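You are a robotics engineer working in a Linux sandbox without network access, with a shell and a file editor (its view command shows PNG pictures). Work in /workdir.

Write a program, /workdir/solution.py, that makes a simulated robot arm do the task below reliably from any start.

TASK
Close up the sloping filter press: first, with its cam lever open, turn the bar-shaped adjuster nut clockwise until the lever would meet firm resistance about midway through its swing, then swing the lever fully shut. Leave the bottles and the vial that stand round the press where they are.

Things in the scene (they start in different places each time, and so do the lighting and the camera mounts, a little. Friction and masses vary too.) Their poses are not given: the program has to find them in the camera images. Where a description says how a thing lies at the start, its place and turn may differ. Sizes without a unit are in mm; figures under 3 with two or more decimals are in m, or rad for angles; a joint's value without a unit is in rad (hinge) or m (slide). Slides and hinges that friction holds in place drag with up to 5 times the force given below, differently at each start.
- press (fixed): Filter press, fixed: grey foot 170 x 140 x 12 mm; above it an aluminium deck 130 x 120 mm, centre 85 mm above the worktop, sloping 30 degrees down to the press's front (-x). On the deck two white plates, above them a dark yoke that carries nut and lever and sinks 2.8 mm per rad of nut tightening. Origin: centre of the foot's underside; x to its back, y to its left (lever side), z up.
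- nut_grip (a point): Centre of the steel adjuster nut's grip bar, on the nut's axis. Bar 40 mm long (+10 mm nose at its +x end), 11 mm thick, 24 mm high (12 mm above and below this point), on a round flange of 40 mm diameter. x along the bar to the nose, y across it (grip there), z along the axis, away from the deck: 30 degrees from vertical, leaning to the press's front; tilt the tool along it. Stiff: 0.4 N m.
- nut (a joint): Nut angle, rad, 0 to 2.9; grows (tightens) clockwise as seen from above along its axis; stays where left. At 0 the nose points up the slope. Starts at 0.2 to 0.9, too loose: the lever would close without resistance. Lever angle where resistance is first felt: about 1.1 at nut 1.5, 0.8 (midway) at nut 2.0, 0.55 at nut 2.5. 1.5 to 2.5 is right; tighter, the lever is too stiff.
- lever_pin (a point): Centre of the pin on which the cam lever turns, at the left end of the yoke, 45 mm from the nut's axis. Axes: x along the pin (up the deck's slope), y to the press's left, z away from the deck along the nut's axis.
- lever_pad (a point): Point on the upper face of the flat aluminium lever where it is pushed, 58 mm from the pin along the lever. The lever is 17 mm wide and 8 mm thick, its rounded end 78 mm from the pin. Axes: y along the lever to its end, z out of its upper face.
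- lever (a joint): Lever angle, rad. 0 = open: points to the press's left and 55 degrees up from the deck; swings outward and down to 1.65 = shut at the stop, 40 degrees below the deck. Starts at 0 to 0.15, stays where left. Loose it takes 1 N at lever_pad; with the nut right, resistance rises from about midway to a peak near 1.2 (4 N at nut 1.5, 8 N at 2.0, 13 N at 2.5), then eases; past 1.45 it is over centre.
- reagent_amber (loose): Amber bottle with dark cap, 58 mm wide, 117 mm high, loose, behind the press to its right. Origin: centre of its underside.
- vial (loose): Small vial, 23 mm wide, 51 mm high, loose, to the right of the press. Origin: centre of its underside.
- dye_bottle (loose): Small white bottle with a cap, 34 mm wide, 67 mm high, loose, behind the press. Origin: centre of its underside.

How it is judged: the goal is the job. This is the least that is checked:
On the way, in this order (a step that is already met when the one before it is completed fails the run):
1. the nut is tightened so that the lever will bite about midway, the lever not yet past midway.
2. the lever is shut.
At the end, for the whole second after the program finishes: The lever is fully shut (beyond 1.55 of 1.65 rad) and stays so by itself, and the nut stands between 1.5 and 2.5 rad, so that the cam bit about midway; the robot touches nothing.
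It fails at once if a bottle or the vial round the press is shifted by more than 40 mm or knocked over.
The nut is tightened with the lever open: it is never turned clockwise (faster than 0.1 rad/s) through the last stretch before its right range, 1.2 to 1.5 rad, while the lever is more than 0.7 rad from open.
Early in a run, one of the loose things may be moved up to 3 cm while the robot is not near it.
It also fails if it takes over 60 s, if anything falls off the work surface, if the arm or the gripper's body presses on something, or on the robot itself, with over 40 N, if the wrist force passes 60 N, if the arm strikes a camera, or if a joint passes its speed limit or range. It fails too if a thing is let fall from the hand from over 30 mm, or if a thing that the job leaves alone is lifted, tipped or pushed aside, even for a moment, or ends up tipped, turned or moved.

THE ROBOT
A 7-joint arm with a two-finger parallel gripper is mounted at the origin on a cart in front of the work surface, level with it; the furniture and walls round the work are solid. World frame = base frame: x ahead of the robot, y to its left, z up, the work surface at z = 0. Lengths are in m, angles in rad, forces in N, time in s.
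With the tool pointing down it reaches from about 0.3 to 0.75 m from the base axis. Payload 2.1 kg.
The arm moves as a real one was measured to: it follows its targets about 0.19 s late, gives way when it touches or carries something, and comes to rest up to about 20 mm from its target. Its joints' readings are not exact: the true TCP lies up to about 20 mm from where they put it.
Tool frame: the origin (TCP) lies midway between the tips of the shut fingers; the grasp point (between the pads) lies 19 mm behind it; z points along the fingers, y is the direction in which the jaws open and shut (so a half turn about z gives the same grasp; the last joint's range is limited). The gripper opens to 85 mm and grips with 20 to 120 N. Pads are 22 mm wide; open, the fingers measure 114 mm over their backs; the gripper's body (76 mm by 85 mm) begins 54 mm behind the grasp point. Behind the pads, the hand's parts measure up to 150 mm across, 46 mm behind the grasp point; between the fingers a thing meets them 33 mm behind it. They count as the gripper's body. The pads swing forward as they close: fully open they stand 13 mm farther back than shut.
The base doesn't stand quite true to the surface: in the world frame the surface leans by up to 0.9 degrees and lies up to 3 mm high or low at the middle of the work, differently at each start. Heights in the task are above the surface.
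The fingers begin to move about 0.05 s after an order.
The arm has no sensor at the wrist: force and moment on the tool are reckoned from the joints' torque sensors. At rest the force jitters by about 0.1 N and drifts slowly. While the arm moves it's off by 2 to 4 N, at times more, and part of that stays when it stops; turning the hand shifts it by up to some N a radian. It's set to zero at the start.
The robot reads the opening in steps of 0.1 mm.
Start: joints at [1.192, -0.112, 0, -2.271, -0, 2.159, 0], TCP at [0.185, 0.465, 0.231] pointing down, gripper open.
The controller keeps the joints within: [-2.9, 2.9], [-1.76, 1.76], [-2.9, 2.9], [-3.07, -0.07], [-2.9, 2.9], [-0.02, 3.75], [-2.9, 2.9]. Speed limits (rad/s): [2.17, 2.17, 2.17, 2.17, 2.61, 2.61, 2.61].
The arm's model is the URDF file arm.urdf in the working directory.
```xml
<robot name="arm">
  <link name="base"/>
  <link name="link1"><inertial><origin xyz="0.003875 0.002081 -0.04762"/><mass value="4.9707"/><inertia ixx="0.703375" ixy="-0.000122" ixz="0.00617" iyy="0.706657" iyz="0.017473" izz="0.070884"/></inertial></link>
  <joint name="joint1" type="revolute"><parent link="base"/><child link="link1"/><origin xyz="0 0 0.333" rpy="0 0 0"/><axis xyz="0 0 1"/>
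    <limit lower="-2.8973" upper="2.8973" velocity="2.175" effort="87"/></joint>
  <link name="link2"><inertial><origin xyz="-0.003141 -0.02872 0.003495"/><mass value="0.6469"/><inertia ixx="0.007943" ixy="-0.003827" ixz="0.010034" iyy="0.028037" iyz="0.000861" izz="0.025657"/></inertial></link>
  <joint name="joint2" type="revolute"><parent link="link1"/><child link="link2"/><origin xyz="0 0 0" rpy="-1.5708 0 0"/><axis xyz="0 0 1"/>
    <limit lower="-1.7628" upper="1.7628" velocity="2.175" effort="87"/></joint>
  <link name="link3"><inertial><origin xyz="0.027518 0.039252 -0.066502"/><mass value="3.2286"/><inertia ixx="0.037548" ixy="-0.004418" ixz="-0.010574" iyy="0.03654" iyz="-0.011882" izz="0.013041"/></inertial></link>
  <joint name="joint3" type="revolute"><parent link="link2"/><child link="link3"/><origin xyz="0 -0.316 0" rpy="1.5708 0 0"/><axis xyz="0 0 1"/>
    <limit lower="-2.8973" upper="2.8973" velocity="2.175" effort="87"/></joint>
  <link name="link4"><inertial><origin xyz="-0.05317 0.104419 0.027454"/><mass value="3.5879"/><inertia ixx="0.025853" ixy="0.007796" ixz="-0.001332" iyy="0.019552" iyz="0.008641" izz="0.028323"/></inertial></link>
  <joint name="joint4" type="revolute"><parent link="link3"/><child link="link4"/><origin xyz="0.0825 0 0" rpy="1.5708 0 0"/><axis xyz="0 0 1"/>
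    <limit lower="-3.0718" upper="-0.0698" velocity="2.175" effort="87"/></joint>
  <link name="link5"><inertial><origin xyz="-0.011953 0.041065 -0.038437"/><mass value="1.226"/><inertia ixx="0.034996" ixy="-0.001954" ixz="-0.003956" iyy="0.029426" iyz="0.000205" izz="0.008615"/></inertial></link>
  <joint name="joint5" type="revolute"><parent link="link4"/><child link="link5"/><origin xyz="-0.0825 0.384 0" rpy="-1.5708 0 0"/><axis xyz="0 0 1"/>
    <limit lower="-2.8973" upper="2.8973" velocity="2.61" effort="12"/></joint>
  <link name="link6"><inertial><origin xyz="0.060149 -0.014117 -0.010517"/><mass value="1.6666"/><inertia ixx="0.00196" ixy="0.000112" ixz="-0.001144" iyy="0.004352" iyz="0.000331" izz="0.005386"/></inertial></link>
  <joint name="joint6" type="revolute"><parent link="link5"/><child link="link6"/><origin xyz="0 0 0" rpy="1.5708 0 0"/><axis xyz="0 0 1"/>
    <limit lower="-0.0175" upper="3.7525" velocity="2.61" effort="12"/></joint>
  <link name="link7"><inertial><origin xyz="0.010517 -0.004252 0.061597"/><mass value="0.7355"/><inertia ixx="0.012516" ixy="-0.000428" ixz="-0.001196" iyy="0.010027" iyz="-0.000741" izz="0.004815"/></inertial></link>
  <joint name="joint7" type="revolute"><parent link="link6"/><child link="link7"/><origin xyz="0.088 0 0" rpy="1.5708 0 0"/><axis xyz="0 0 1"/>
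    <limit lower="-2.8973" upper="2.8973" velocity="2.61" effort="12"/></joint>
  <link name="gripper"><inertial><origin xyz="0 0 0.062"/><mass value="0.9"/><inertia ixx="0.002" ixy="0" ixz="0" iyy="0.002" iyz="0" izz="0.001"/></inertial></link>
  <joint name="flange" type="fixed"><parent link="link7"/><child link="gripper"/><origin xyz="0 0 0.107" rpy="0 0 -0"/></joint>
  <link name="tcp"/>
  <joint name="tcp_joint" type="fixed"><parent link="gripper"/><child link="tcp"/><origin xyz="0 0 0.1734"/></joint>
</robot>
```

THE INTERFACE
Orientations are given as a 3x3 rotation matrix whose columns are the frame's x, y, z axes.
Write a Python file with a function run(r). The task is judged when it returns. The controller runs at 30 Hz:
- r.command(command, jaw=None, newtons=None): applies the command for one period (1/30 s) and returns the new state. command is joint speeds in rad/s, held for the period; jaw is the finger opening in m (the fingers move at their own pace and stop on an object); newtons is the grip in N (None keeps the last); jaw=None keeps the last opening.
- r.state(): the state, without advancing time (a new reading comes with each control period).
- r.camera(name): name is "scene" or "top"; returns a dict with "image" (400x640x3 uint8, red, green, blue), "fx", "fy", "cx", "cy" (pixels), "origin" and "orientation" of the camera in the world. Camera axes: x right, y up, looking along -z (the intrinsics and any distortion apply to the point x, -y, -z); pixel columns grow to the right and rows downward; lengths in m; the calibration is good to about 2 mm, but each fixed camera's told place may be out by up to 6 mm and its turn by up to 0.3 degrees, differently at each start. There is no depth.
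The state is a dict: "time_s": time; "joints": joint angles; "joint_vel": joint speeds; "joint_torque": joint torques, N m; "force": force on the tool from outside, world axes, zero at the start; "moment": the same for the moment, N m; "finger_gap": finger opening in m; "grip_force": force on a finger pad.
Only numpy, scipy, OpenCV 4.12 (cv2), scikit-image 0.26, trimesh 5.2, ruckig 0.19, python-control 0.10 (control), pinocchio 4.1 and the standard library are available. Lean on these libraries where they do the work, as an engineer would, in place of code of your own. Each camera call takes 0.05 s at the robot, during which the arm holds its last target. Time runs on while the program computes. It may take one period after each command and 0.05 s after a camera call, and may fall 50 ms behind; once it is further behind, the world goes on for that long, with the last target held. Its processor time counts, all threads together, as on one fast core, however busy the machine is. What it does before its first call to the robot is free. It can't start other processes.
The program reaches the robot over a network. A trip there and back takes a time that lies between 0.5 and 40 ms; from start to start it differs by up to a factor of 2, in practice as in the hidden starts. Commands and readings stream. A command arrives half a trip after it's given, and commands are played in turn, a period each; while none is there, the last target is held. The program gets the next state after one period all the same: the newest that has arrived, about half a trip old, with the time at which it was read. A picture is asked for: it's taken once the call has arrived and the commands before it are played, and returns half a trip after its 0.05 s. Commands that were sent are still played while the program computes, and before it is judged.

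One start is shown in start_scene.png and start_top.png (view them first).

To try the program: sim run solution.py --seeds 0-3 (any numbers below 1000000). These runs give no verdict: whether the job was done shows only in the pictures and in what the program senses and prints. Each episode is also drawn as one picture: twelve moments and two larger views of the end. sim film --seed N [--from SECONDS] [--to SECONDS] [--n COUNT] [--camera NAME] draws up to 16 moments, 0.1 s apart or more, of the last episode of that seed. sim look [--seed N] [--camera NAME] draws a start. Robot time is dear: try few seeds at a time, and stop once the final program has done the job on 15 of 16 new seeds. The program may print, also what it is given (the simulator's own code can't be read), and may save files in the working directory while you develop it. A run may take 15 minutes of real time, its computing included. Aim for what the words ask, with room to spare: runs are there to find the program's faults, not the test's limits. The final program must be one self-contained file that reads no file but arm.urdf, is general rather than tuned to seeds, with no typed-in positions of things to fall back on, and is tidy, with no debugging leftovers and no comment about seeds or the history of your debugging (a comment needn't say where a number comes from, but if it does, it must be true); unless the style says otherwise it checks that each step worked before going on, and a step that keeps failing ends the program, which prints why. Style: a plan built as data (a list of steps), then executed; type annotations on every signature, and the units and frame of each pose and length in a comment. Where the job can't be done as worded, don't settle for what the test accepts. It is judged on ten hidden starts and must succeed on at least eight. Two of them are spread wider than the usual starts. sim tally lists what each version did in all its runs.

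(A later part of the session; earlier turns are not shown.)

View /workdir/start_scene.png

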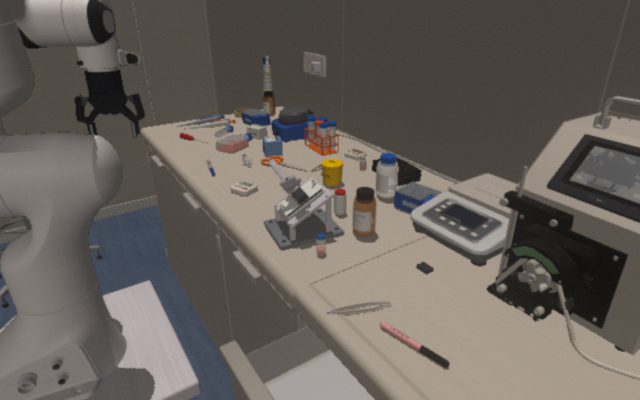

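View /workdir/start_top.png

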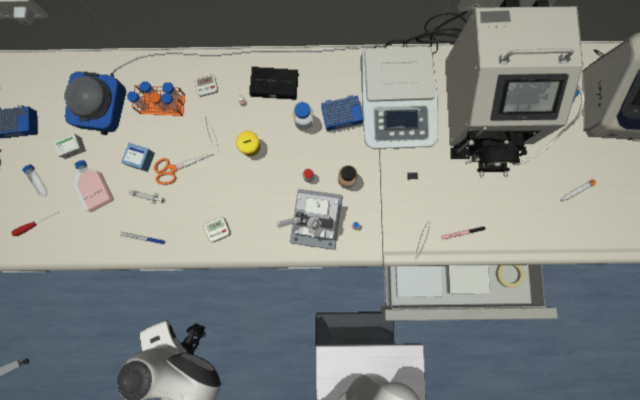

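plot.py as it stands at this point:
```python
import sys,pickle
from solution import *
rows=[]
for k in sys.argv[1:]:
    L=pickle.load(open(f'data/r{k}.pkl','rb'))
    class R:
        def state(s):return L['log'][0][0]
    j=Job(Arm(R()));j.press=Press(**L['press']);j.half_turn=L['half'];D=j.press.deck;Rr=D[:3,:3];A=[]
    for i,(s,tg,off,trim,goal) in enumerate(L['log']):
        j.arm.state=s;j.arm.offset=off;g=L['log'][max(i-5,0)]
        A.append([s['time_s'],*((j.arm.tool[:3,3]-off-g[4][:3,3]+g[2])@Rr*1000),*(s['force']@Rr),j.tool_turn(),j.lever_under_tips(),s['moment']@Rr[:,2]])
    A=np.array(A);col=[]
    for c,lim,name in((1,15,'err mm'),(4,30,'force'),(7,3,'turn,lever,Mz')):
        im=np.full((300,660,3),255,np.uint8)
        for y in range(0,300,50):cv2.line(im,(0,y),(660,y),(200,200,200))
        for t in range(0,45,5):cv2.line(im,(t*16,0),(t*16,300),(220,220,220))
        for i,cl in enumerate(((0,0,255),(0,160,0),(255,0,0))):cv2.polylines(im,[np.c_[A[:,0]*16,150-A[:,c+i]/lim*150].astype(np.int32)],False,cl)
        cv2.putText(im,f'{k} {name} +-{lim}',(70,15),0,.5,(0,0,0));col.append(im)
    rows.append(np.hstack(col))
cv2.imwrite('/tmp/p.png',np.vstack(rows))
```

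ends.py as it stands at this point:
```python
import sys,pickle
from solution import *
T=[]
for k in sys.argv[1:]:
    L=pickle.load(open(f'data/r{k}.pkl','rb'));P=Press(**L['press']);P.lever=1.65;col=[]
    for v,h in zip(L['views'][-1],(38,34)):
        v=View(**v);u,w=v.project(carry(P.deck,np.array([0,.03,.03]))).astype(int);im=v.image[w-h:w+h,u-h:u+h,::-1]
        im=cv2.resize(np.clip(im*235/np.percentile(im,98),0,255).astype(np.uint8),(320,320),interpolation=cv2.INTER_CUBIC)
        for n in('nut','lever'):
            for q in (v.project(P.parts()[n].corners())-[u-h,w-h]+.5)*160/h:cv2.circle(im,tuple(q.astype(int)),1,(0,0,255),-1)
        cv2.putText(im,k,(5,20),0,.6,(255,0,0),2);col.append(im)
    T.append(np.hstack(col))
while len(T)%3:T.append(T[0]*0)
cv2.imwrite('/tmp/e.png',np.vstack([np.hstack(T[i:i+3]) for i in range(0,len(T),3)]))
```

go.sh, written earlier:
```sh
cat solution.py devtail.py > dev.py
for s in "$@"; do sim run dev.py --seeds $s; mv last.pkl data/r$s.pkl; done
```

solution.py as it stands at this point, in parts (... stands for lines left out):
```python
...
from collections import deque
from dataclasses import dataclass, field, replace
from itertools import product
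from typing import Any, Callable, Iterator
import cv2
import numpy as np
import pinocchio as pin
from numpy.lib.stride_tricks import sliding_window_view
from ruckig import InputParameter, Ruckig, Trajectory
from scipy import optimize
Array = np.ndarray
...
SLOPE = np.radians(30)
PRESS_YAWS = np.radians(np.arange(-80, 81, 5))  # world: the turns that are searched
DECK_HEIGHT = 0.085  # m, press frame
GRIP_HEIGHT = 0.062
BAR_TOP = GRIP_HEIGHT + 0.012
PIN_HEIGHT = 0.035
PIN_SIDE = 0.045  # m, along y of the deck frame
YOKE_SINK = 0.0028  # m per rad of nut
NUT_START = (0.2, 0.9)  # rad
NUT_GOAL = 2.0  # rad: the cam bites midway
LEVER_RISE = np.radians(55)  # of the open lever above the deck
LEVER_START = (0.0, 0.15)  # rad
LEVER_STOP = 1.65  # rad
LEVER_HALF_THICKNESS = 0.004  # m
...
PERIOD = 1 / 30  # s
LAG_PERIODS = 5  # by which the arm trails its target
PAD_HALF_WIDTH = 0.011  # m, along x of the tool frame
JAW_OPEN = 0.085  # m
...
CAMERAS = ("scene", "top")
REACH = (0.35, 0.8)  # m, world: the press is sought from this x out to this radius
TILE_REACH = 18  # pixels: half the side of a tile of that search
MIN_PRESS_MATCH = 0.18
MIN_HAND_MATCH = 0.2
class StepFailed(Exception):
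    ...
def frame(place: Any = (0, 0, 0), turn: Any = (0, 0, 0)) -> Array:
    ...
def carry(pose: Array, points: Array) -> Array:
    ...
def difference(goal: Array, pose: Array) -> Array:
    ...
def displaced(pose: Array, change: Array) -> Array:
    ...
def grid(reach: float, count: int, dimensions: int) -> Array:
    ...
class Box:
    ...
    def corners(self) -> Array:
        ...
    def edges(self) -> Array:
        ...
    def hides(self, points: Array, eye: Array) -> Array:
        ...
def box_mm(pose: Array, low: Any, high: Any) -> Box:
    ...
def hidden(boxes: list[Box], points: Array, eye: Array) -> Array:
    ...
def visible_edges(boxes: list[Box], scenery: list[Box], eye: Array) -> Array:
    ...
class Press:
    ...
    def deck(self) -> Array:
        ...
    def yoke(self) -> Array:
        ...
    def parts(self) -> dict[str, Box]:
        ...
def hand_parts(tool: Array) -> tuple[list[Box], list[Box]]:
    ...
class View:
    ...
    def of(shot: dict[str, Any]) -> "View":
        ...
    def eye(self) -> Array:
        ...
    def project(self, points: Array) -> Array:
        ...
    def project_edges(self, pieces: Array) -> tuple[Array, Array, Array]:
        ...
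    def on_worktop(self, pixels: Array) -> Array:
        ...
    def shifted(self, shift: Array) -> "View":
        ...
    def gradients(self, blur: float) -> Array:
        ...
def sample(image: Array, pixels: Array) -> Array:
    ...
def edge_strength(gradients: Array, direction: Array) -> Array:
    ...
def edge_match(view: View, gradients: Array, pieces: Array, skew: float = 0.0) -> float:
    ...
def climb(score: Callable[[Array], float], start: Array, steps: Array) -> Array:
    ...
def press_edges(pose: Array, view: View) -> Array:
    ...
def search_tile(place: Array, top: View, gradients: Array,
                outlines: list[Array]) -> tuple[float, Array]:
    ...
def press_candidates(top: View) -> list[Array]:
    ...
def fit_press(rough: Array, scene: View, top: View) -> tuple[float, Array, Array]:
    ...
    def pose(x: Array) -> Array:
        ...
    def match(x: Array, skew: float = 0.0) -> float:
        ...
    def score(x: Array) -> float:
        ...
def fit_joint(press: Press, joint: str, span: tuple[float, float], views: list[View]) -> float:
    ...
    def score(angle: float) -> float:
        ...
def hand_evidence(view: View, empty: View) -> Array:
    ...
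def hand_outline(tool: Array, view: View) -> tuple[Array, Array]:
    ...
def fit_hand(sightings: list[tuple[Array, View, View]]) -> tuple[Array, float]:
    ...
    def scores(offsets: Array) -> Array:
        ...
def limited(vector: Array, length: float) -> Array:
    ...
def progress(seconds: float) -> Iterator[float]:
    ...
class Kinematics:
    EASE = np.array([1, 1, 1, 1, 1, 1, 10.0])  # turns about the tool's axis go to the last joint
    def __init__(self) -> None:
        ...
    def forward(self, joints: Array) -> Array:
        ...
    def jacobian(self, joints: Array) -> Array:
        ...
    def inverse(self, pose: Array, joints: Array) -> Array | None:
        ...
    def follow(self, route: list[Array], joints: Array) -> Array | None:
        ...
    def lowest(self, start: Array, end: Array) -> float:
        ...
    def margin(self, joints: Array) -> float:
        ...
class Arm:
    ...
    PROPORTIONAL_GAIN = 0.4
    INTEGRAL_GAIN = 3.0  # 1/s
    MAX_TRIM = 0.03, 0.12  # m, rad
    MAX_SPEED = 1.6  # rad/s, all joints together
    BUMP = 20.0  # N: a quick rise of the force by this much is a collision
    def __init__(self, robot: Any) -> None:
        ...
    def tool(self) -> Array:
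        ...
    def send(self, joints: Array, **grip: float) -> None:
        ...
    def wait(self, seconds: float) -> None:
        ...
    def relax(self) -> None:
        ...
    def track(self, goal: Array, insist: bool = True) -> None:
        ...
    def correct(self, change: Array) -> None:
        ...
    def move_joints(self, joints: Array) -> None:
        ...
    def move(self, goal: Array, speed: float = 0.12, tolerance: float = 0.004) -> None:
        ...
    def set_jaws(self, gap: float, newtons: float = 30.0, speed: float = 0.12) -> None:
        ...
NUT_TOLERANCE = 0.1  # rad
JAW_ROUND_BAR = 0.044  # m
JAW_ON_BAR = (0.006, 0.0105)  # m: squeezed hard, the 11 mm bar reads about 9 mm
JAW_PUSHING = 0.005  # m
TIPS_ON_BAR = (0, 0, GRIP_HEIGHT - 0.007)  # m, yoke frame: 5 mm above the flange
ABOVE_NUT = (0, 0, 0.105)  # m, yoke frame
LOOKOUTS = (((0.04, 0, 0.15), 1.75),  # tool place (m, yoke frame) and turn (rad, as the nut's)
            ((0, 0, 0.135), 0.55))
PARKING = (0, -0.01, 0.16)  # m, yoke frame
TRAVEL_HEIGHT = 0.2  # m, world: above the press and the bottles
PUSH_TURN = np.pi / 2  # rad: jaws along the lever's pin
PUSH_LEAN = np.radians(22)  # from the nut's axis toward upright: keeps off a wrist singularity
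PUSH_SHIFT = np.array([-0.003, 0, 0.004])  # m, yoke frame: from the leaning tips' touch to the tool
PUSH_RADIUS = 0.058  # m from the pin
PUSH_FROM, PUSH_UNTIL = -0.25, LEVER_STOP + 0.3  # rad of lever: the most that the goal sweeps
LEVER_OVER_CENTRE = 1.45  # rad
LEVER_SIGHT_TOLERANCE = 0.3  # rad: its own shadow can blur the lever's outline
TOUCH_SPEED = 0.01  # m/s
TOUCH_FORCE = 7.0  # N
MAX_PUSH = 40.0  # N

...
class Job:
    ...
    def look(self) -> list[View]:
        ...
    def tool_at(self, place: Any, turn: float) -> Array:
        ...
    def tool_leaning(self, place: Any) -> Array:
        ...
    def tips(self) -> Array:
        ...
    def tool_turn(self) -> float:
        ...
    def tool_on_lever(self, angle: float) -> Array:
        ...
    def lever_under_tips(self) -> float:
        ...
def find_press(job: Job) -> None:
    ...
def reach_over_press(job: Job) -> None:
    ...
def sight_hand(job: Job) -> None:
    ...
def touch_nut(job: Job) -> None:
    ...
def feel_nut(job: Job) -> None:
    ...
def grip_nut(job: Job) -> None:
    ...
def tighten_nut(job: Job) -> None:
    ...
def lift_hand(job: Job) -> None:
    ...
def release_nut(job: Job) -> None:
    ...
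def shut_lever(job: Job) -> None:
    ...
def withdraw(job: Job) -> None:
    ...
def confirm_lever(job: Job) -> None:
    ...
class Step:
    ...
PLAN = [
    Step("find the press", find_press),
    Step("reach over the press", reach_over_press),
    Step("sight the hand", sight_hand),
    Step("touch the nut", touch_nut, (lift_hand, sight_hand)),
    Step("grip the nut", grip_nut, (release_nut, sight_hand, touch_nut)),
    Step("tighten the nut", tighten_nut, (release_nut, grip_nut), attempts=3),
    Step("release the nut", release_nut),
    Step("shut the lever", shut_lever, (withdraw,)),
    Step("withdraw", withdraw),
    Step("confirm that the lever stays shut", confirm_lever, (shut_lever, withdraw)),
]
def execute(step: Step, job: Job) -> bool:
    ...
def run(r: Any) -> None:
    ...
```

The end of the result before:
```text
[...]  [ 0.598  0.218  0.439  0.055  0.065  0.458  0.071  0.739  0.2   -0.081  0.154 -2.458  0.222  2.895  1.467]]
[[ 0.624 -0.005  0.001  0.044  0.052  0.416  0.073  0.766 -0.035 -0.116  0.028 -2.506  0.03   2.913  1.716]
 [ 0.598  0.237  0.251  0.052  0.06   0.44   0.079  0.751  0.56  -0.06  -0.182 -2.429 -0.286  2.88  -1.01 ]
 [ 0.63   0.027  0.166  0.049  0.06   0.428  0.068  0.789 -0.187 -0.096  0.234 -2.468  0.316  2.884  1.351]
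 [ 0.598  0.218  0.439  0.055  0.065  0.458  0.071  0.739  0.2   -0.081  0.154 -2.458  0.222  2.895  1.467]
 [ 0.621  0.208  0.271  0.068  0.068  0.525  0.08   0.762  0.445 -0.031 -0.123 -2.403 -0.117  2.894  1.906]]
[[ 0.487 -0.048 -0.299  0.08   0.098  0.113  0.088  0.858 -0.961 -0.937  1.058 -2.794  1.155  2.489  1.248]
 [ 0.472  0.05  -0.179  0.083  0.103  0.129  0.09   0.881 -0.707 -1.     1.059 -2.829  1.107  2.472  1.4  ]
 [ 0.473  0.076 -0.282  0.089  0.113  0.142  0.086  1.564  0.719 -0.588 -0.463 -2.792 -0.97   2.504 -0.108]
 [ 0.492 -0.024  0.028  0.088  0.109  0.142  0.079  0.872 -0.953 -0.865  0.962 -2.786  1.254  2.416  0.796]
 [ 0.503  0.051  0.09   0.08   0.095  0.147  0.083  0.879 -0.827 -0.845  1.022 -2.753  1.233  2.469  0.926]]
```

```bash
cd /workdir; bash go.sh 1003 9; python plot.py 1003 9; python ends.py 1003 9; python -c "
import cv2,numpy as np
a,b=cv2.imread('/tmp/p.png'),cv2.imread('/tmp/e.png');cv2.imwrite('/tmp/p.png',np.vstack([a,cv2.resize(b,(1980,330))]))"; awk 'length>100' solution.py
```

View /tmp/p.png

```text
seed 1003: ran (36.31 s, 2.7 s of it while the program computed)
  peaks (forces smoothed over 0.04 s; joint_speed as a share of its limit): {'wrist_N': 21.5, 'joint_speed': 0.43}
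  printed:
      press [ 0.55 -0.02] 0.11 q [ 1.03 -0.76 -1.17 -2.63 -1.16  2.57 -0.78]
      hand match 0.5
      correct (deck mm) [-8.25  2.3  -2.34] gap 0.085008
      correct (deck mm) [ 0.   -0.   -3.88] gap 0.004968
      correct (deck mm) [-1.57 -2.59 -0.02] gap 0.008418
    nut gripped at 0.54 rad
      correct (deck mm) [ 2.02 -0.94 -0.01] gap 0.008418
    nut tightened to 2.01 rad
    lever met its stop at 1.77 rad
    lever seen at 1.65 rad
    the press is closed
       [0.0, 4.8, 8.1, 13.0, 18.1, 21.2, 23.3, 31.4, 34.9, 34.9]
seed 1003 drawn, picture: /workdir/pics/film_63_1003.png
1 run
seed 9: ran (37.21 s, 3.13 s of it while the program computed)
  peaks (forces smoothed over 0.04 s; joint_speed as a share of its limit): {'wrist_N': 27.71, 'joint_speed': 0.51}
  printed:
      press [0.53 0.24] 0.43 q [-0.75 -0.62  1.21 -2.54  1.16  2.58  0.94]
      hand match 0.45
      correct (deck mm) [-3.28  1.49 -4.84] gap 0.085008
      correct (deck mm) [-0.   -0.   -1.91] gap 0.004968
      correct (deck mm) [ 2.51  4.01 -0.03] gap 0.008418
    nut gripped at 0.56 rad
      correct (deck mm) [-0.36  0.17  0.  ] gap 0.008418
    nut tightened to 2.00 rad
    lever met its stop at 1.72 rad
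    lever seen at 1.65 rad
    the press is closed
       [0.0, 5.8, 9.1, 14.1, 19.2, 22.3, 24.4, 32.3, 35.8, 35.8]
seed 9 drawn, picture: /workdir/pics/film_64_9.png
1 run
```

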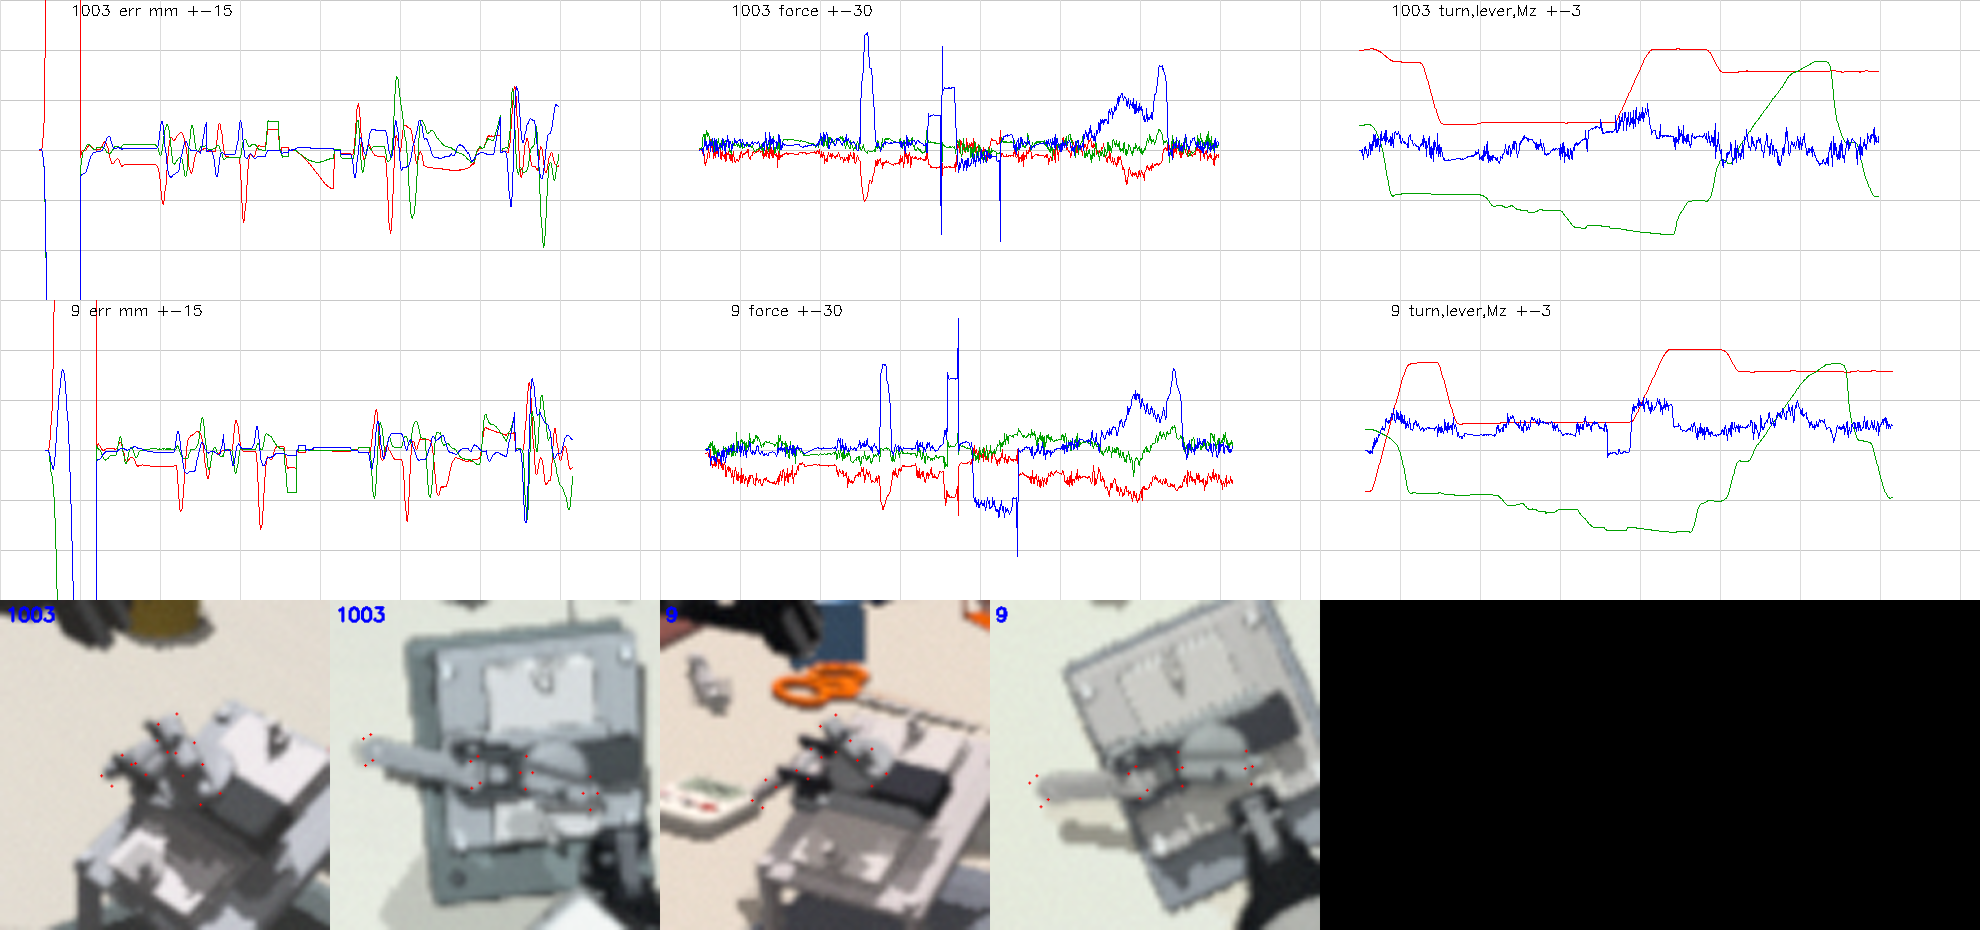

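```bash
cd /workdir; sed -i 's/np.array(\[-0.003, 0, 0.004\])/np.array([-0.003, 0, 0.001])/; s/LEVER_STOP + 0.3  #/LEVER_STOP + 0.35  #/' solution.py; grep -n "^PUSH_" solution.py; sim run solution.py --seeds 2000-2003; sim run solution.py --seeds 2004-2007
```

```text
578:PUSH_TURN = np.pi / 2  # rad: jaws along the lever's pin
579:PUSH_LEAN = np.radians(22)  # from the nut's axis toward upright: keeps off a wrist singularity
580:PUSH_SHIFT = np.array([-0.003, 0, 0.001])  # m, yoke frame: from the leaning tips' touch to the tool
581:PUSH_RADIUS = 0.058  # m from the pin
582:PUSH_FROM, PUSH_UNTIL = -0.25, LEVER_STOP + 0.35  # rad of lever: the most that the goal sweeps
seed 2000: ran (37.83 s, 3.32 s of it while the program computed)
  peaks (forces smoothed over 0.04 s; joint_speed as a share of its limit): {'wrist_N': 26.89, 'joint_speed': 0.49}
  printed:
    nut gripped at 0.56 rad
    nut tightened to 2.00 rad
    lever met its stop at 1.74 rad
    lever seen at 1.65 rad
    the press is closed
seed 2001: ran (38.09 s, 3.05 s of it while the program computed)
  peaks (forces smoothed over 0.04 s; joint_speed as a share of its limit): {'wrist_N': 11.62, 'joint_speed': 0.52}
  printed:
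    nut gripped at 0.56 rad
    nut tightened to 2.00 rad
    lever met its stop at 1.68 rad
    lever seen at 1.65 rad
    the press is closed
seed 2002: ran (37.53 s, 3.32 s of it while the program computed)
  peaks (forces smoothed over 0.04 s; joint_speed as a share of its limit): {'wrist_N': 11.4, 'joint_speed': 0.46}
  printed:
    nut gripped at 0.54 rad
    nut tightened to 2.01 rad
    lever met its stop at 1.74 rad
    lever seen at 1.65 rad
    the press is closed
seed 2003: ran (38.08 s, 3.08 s of it while the program computed)
  peaks (forces smoothed over 0.04 s; joint_speed as a share of its limit): {'wrist_N': 17.26, 'joint_speed': 0.43}
  printed:
    nut gripped at 0.56 rad
    nut tightened to 2.01 rad
    lever met its stop at 1.73 rad
    lever seen at 1.65 rad
    the press is closed
seed 2000 drawn, picture: /workdir/pics/film_68_2000.png
seed 2001 drawn, picture: /workdir/pics/film_68_2001.png
seed 2002 drawn, picture: /workdir/pics/film_68_2002.png
seed 2003 drawn, picture: /workdir/pics/film_68_2003.png
4 run
seed 2004: ran (37.28 s, 3.37 s of it while the program computed)
  peaks (forces smoothed over 0.04 s; joint_speed as a share of its limit): {'wrist_N': 22.56, 'joint_speed': 0.5}
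  printed:
    nut gripped at 0.56 rad
    nut tightened to 2.00 rad
    lever met its stop at 1.70 rad
    lever seen at 1.65 rad
    the press is closed
seed 2005: ran (37.45 s, 3.21 s of it while the program computed)
  peaks (forces smoothed over 0.04 s; joint_speed as a share of its limit): {'wrist_N': 16.43, 'joint_speed': 0.46}
  printed:
    nut gripped at 0.57 rad
    nut tightened to 2.01 rad
    lever met its stop at 1.69 rad
    lever seen at 1.65 rad
    the press is closed
seed 2006: ran (37.38 s, 3.17 s of it while the program computed)
  peaks (forces smoothed over 0.04 s; joint_speed as a share of its limit): {'wrist_N': 22.02, 'joint_speed': 0.49}
  printed:
    nut gripped at 0.54 rad
    nut tightened to 2.00 rad
    lever met its stop at 1.71 rad
    lever seen at 1.65 rad
    the press is closed
seed 2007: ran (38.78 s, 3.33 s of it while the program computed)
  peaks (forces smoothed over 0.04 s; joint_speed as a share of its limit): {'wrist_N': 15.82, 'joint_speed': 0.45}
  printed:
    nut gripped at 0.54 rad
    nut tightened to 2.01 rad
    lever met its stop at 1.73 rad
    lever seen at 1.65 rad
    the press is closed
seed 2004 drawn, picture: /workdir/pics/film_72_2004.png
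seed 2005 drawn, picture: /workdir/pics/film_72_2005.png
seed 2006 drawn, picture: /workdir/pics/film_72_2006.png
seed 2007 drawn, picture: /workdir/pics/film_72_2007.png
4 run
```

```bash
cd /workdir; sim run solution.py --seeds 2008-2011; sim run solution.py --seeds 2012-2015; python - <<'E'
import cv2,glob,numpy as np
T=[]
for s in range(2000,2016):
    im=cv2.imread(glob.glob(f'pics/film_*_{s}.png')[0])
    a=cv2.resize(im[790:970,225:405],(240,240),interpolation=cv2.INTER_CUBIC)
    b=cv2.resize(im[85:175,115:220],(210,240),interpolation=cv2.INTER_CUBIC)
    c=cv2.resize(im[675+170:675+350,600+230:600+440],(210,240),interpolation=cv2.INTER_CUBIC)
    cv2.putText(a,str(s),(5,230),0,.6,(0,0,255),2);T.append(np.hstack([a,b,c]))
T+=[T[0]*0]*2
cv2.imwrite('/tmp/e.png',np.vstack([np.hstack(T[i:i+3]) for i in range(0,18,3)]))
E
sim tally
```

View /tmp/e.png

```text
seed 2008: ran (37.48 s, 3.14 s of it while the program computed)
  peaks (forces smoothed over 0.04 s; joint_speed as a share of its limit): {'wrist_N': 17.46, 'joint_speed': 0.47}
  printed:
    nut gripped at 0.56 rad
    nut tightened to 2.01 rad
    lever met its stop at 1.70 rad
    lever seen at 1.65 rad
    the press is closed
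seed 2009: ran (36.96 s, 3.08 s of it while the program computed)
  peaks (forces smoothed over 0.04 s; joint_speed as a share of its limit): {'wrist_N': 20.02, 'joint_speed': 0.5}
  printed:
    nut gripped at 0.54 rad
    nut tightened to 2.00 rad
    lever met its stop at 1.69 rad
    lever seen at 1.65 rad
    the press is closed
seed 2010: ran (37.78 s, 3.27 s of it while the program computed)
  peaks (forces smoothed over 0.04 s; joint_speed as a share of its limit): {'wrist_N': 21.13, 'joint_speed': 0.48}
  printed:
    nut gripped at 0.54 rad
    nut tightened to 2.00 rad
    lever met its stop at 1.71 rad
    lever seen at 1.65 rad
    the press is closed
seed 2011: ran (37.96 s, 3.18 s of it while the program computed)
  peaks (forces smoothed over 0.04 s; joint_speed as a share of its limit): {'wrist_N': 22.27, 'joint_speed': 0.49}
  printed:
    nut gripped at 0.54 rad
    nut tightened to 2.00 rad
    lever met its stop at 1.72 rad
    lever seen at 1.65 rad
    the press is closed
seed 2008 drawn, picture: /workdir/pics/film_76_2008.png
seed 2009 drawn, picture: /workdir/pics/film_76_2009.png
seed 2010 drawn, picture: /workdir/pics/film_76_2010.png
seed 2011 drawn, picture: /workdir/pics/film_76_2011.png
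4 run
seed 2012: ran (37.79 s, 3.18 s of it while the program computed)
  peaks (forces smoothed over 0.04 s; joint_speed as a share of its limit): {'wrist_N': 23.3, 'joint_speed': 0.49}
  printed:
    nut gripped at 0.54 rad
    nut tightened to 2.00 rad
    lever met its stop at 1.73 rad
    lever seen at 1.65 rad
    the press is closed
seed 2013: ran (36.61 s, 3.13 s of it while the program computed)
  peaks (forces smoothed over 0.04 s; joint_speed as a share of its limit): {'wrist_N': 23.01, 'joint_speed': 0.46}
  printed:
    nut gripped at 0.56 rad
    nut tightened to 2.01 rad
    lever met its stop at 1.71 rad
    lever seen at 1.65 rad
    the press is closed
seed 2014: ran (37.58 s, 3.14 s of it while the program computed)
  peaks (forces smoothed over 0.04 s; joint_speed as a share of its limit): {'wrist_N': 21.08, 'joint_speed': 0.49}
  printed:
    nut gripped at 0.54 rad
    nut tightened to 2.01 rad
    lever met its stop at 1.68 rad
    lever seen at 1.65 rad
    the press is closed
seed 2015: ran (37.28 s, 3.2 s of it while the program computed)
  peaks (forces smoothed over 0.04 s; joint_speed as a share of its limit): {'wrist_N': 24.21, 'joint_speed': 0.5}
  printed:
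    nut gripped at 0.56 rad
    nut tightened to 2.00 rad
    lever met its stop at 1.71 rad
    lever seen at 1.65 rad
    the press is closed
seed 2012 drawn, picture: /workdir/pics/film_80_2012.png
seed 2013 drawn, picture: /workdir/pics/film_80_2013.png
seed 2014 drawn, picture: /workdir/pics/film_80_2014.png
seed 2015 drawn, picture: /workdir/pics/film_80_2015.png
4 run
version 1, cap.py: 12 runs, on seeds 0-11; peak wrist force 0 N, highest fall 0 mm, largest shift of a thing to be left alone 0 mm
version 2, exp1.py: 1 runs, on seeds 0; peak wrist force 1 N, highest fall 0 mm, largest shift of a thing to be left alone 0 mm
version 3, dev.py: 1 runs, on seeds 0; peak wrist force 18 N, highest fall 0 mm, largest shift of a thing to be left alone 2 mm
version 4, dev.py: 3 runs, on seeds 5,7,9; peak wrist force 17 N, highest fall 0 mm, largest shift of a thing to be left alone 2 mm
version 5, cap.py: 30 runs, on seeds 12-41; peak wrist force 0 N, highest fall 0 mm, largest shift of a thing to be left alone 0 mm
version 6, dev.py: 3 runs, on seeds 11,26,35; peak wrist force 17 N, highest fall 0 mm, largest shift of a thing to be left alone 2 mm
version 7, solution.py: 8 runs, on seeds 1000-1007; peak wrist force 25 N, highest fall 0 mm, largest shift of a thing to be left alone 2 mm
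version 8, dev.py: 2 runs, on seeds 1003,1007; peak wrist force 25 N, highest fall 0 mm, largest shift of a thing to be left alone 2 mm
version 9, dev.py: 2 runs, on seeds 41,1003; peak wrist force 34 N, highest fall 0 mm, largest shift of a thing to be left alone 2 mm
version 10, dev.py: 2 runs, on seeds 9,1003; peak wrist force 28 N, highest fall 0 mm, largest shift of a thing to be left alone 2 mm
version 11, solution.py as it stands: 16 runs, on seeds 2000-2015; peak wrist force 27 N, highest fall 0 mm, largest shift of a thing to be left alone 2 mm
```

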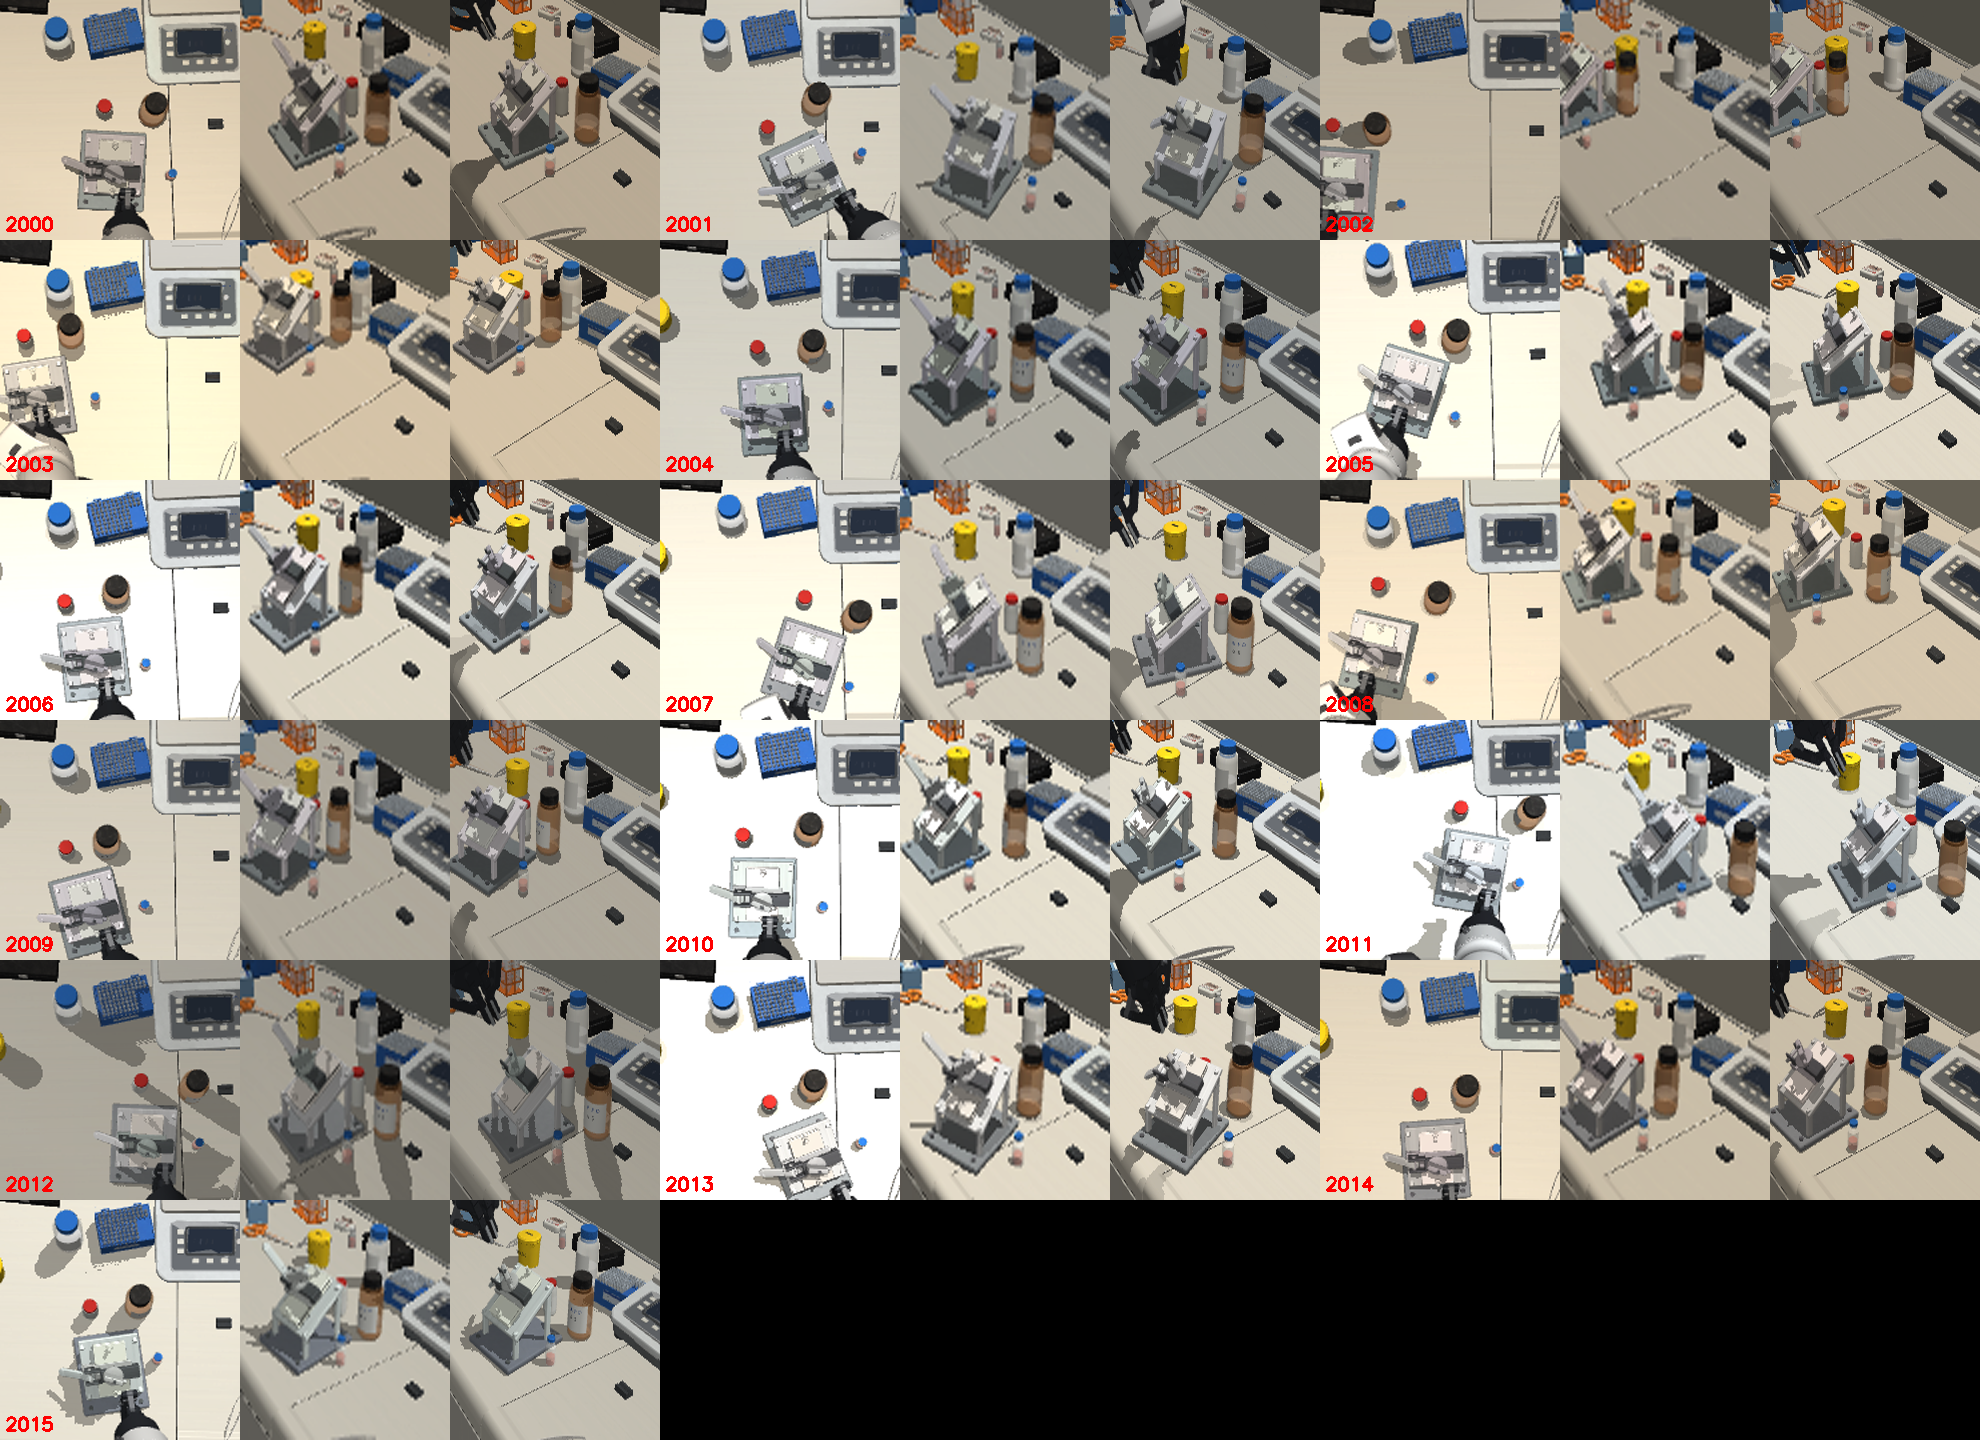

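```bash
cd /workdir; python - <<'E'
from solution import *
import pickle,glob
np.set_printoptions(precision=1,suppress=True)
K=Kinematics()
for k in(0,5,7,9,11,26,35,41,1003,1007):
    L=pickle.load(open(f'data/r{k}.pkl','rb'));P=L['press']['pose'];a,b=View(**L['views'][0][1]),View(**L['views'][-1][1])
    yy,xx=np.indices((400,640));W=carry(np.linalg.inv(P),a.on_worktop(np.dstack([xx,yy])));near=(np.linalg.norm(W,axis=2)<.21)&(W[...,0]>-.05)
    R,G,B=a.image.transpose(2,0,1);out=[]
    H=np.vstack([bx.corners() for l in L['log'][::15] for grp in hand_parts(frame(l[2])@K.forward(l[0]['joints'])) for bx in grp])
    for n,m,h,r in(('dye',R-G-abs(G-B),.067,.017),('vial',(B-R)*(W[...,0]<.06),.051,.012),('amber',(255-a.image.max(2))*(W[...,0]>.08)*(W[...,1]<-.02),.117,.029)):
        v,u=np.unravel_index(np.argmax(cv2.GaussianBlur(np.float32(m*near),(0,0),2.5)),m.shape);s=9 if n=='amber' else 6
        f=lambda x:(lambda d:(d-d.mean()).ravel())(cv2.GaussianBlur(cv2.getRectSubPix(b.image.mean(2),(2*s+1,)*2,(u+x[0]-10,v+x[1]-10))-a.image.mean(2)[v-s:v+s+1,u-s:u+s+1],(0,0),.8))
        x=optimize.least_squares(f,[10,10],diff_step=.01).x-10
        g=a.on_worktop(np.array([u,v]));c=g+(a.eye-g)*h/a.eye[2]
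        d=np.hypot(np.maximum(np.linalg.norm(H[:,:2]-c[:2],axis=1)-r,0),np.maximum(H[:,2]-h,0)).min()
        out.append(f'{n} shift {np.linalg.norm(x)*3:.1f} mm, hand {d*1000:.0f} mm')
    print(k,' | '.join(out))
cv2.imwrite('/tmp/e.png',np.hstack([cv2.resize(cv2.imread(glob.glob(f'pics/film_*_{s}.png')[0])[840:980,150:290],(480,480),interpolation=cv2.INTER_CUBIC) for s in(2002,2003)]))
E
```

View /tmp/e.png

```text
0 dye shift 0.0 mm, hand 97 mm | vial shift 0.0 mm, hand 93 mm | amber shift 0.0 mm, hand 112 mm
5 dye shift 0.1 mm, hand 111 mm | vial shift 0.0 mm, hand 102 mm | amber shift 0.0 mm, hand 107 mm
7 dye shift 0.1 mm, hand 96 mm | vial shift 0.1 mm, hand 105 mm | amber shift 0.0 mm, hand 110 mm
9 dye shift 0.0 mm, hand 105 mm | vial shift 0.0 mm, hand 118 mm | amber shift 0.0 mm, hand 103 mm
11 dye shift 0.0 mm, hand 107 mm | vial shift 0.0 mm, hand 105 mm | amber shift 0.0 mm, hand 95 mm
26 dye shift 0.0 mm, hand 101 mm | vial shift 0.0 mm, hand 97 mm | amber shift 0.0 mm, hand 104 mm
35 dye shift 0.0 mm, hand 107 mm | vial shift 0.1 mm, hand 93 mm | amber shift 0.1 mm, hand 111 mm
41 dye shift 0.1 mm, hand 101 mm | vial shift 0.0 mm, hand 113 mm | amber shift 0.1 mm, hand 110 mm
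1003 dye shift 0.1 mm, hand 79 mm | vial shift 0.1 mm, hand 97 mm | amber shift 0.1 mm, hand 105 mm
1007 dye shift 0.0 mm, hand 108 mm | vial shift 0.0 mm, hand 102 mm | amber shift 0.0 mm, hand 105 mm
```

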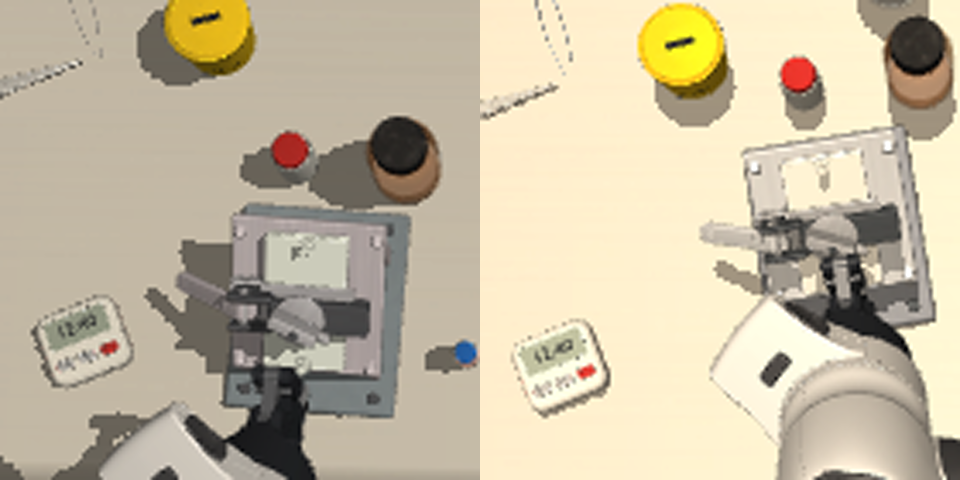

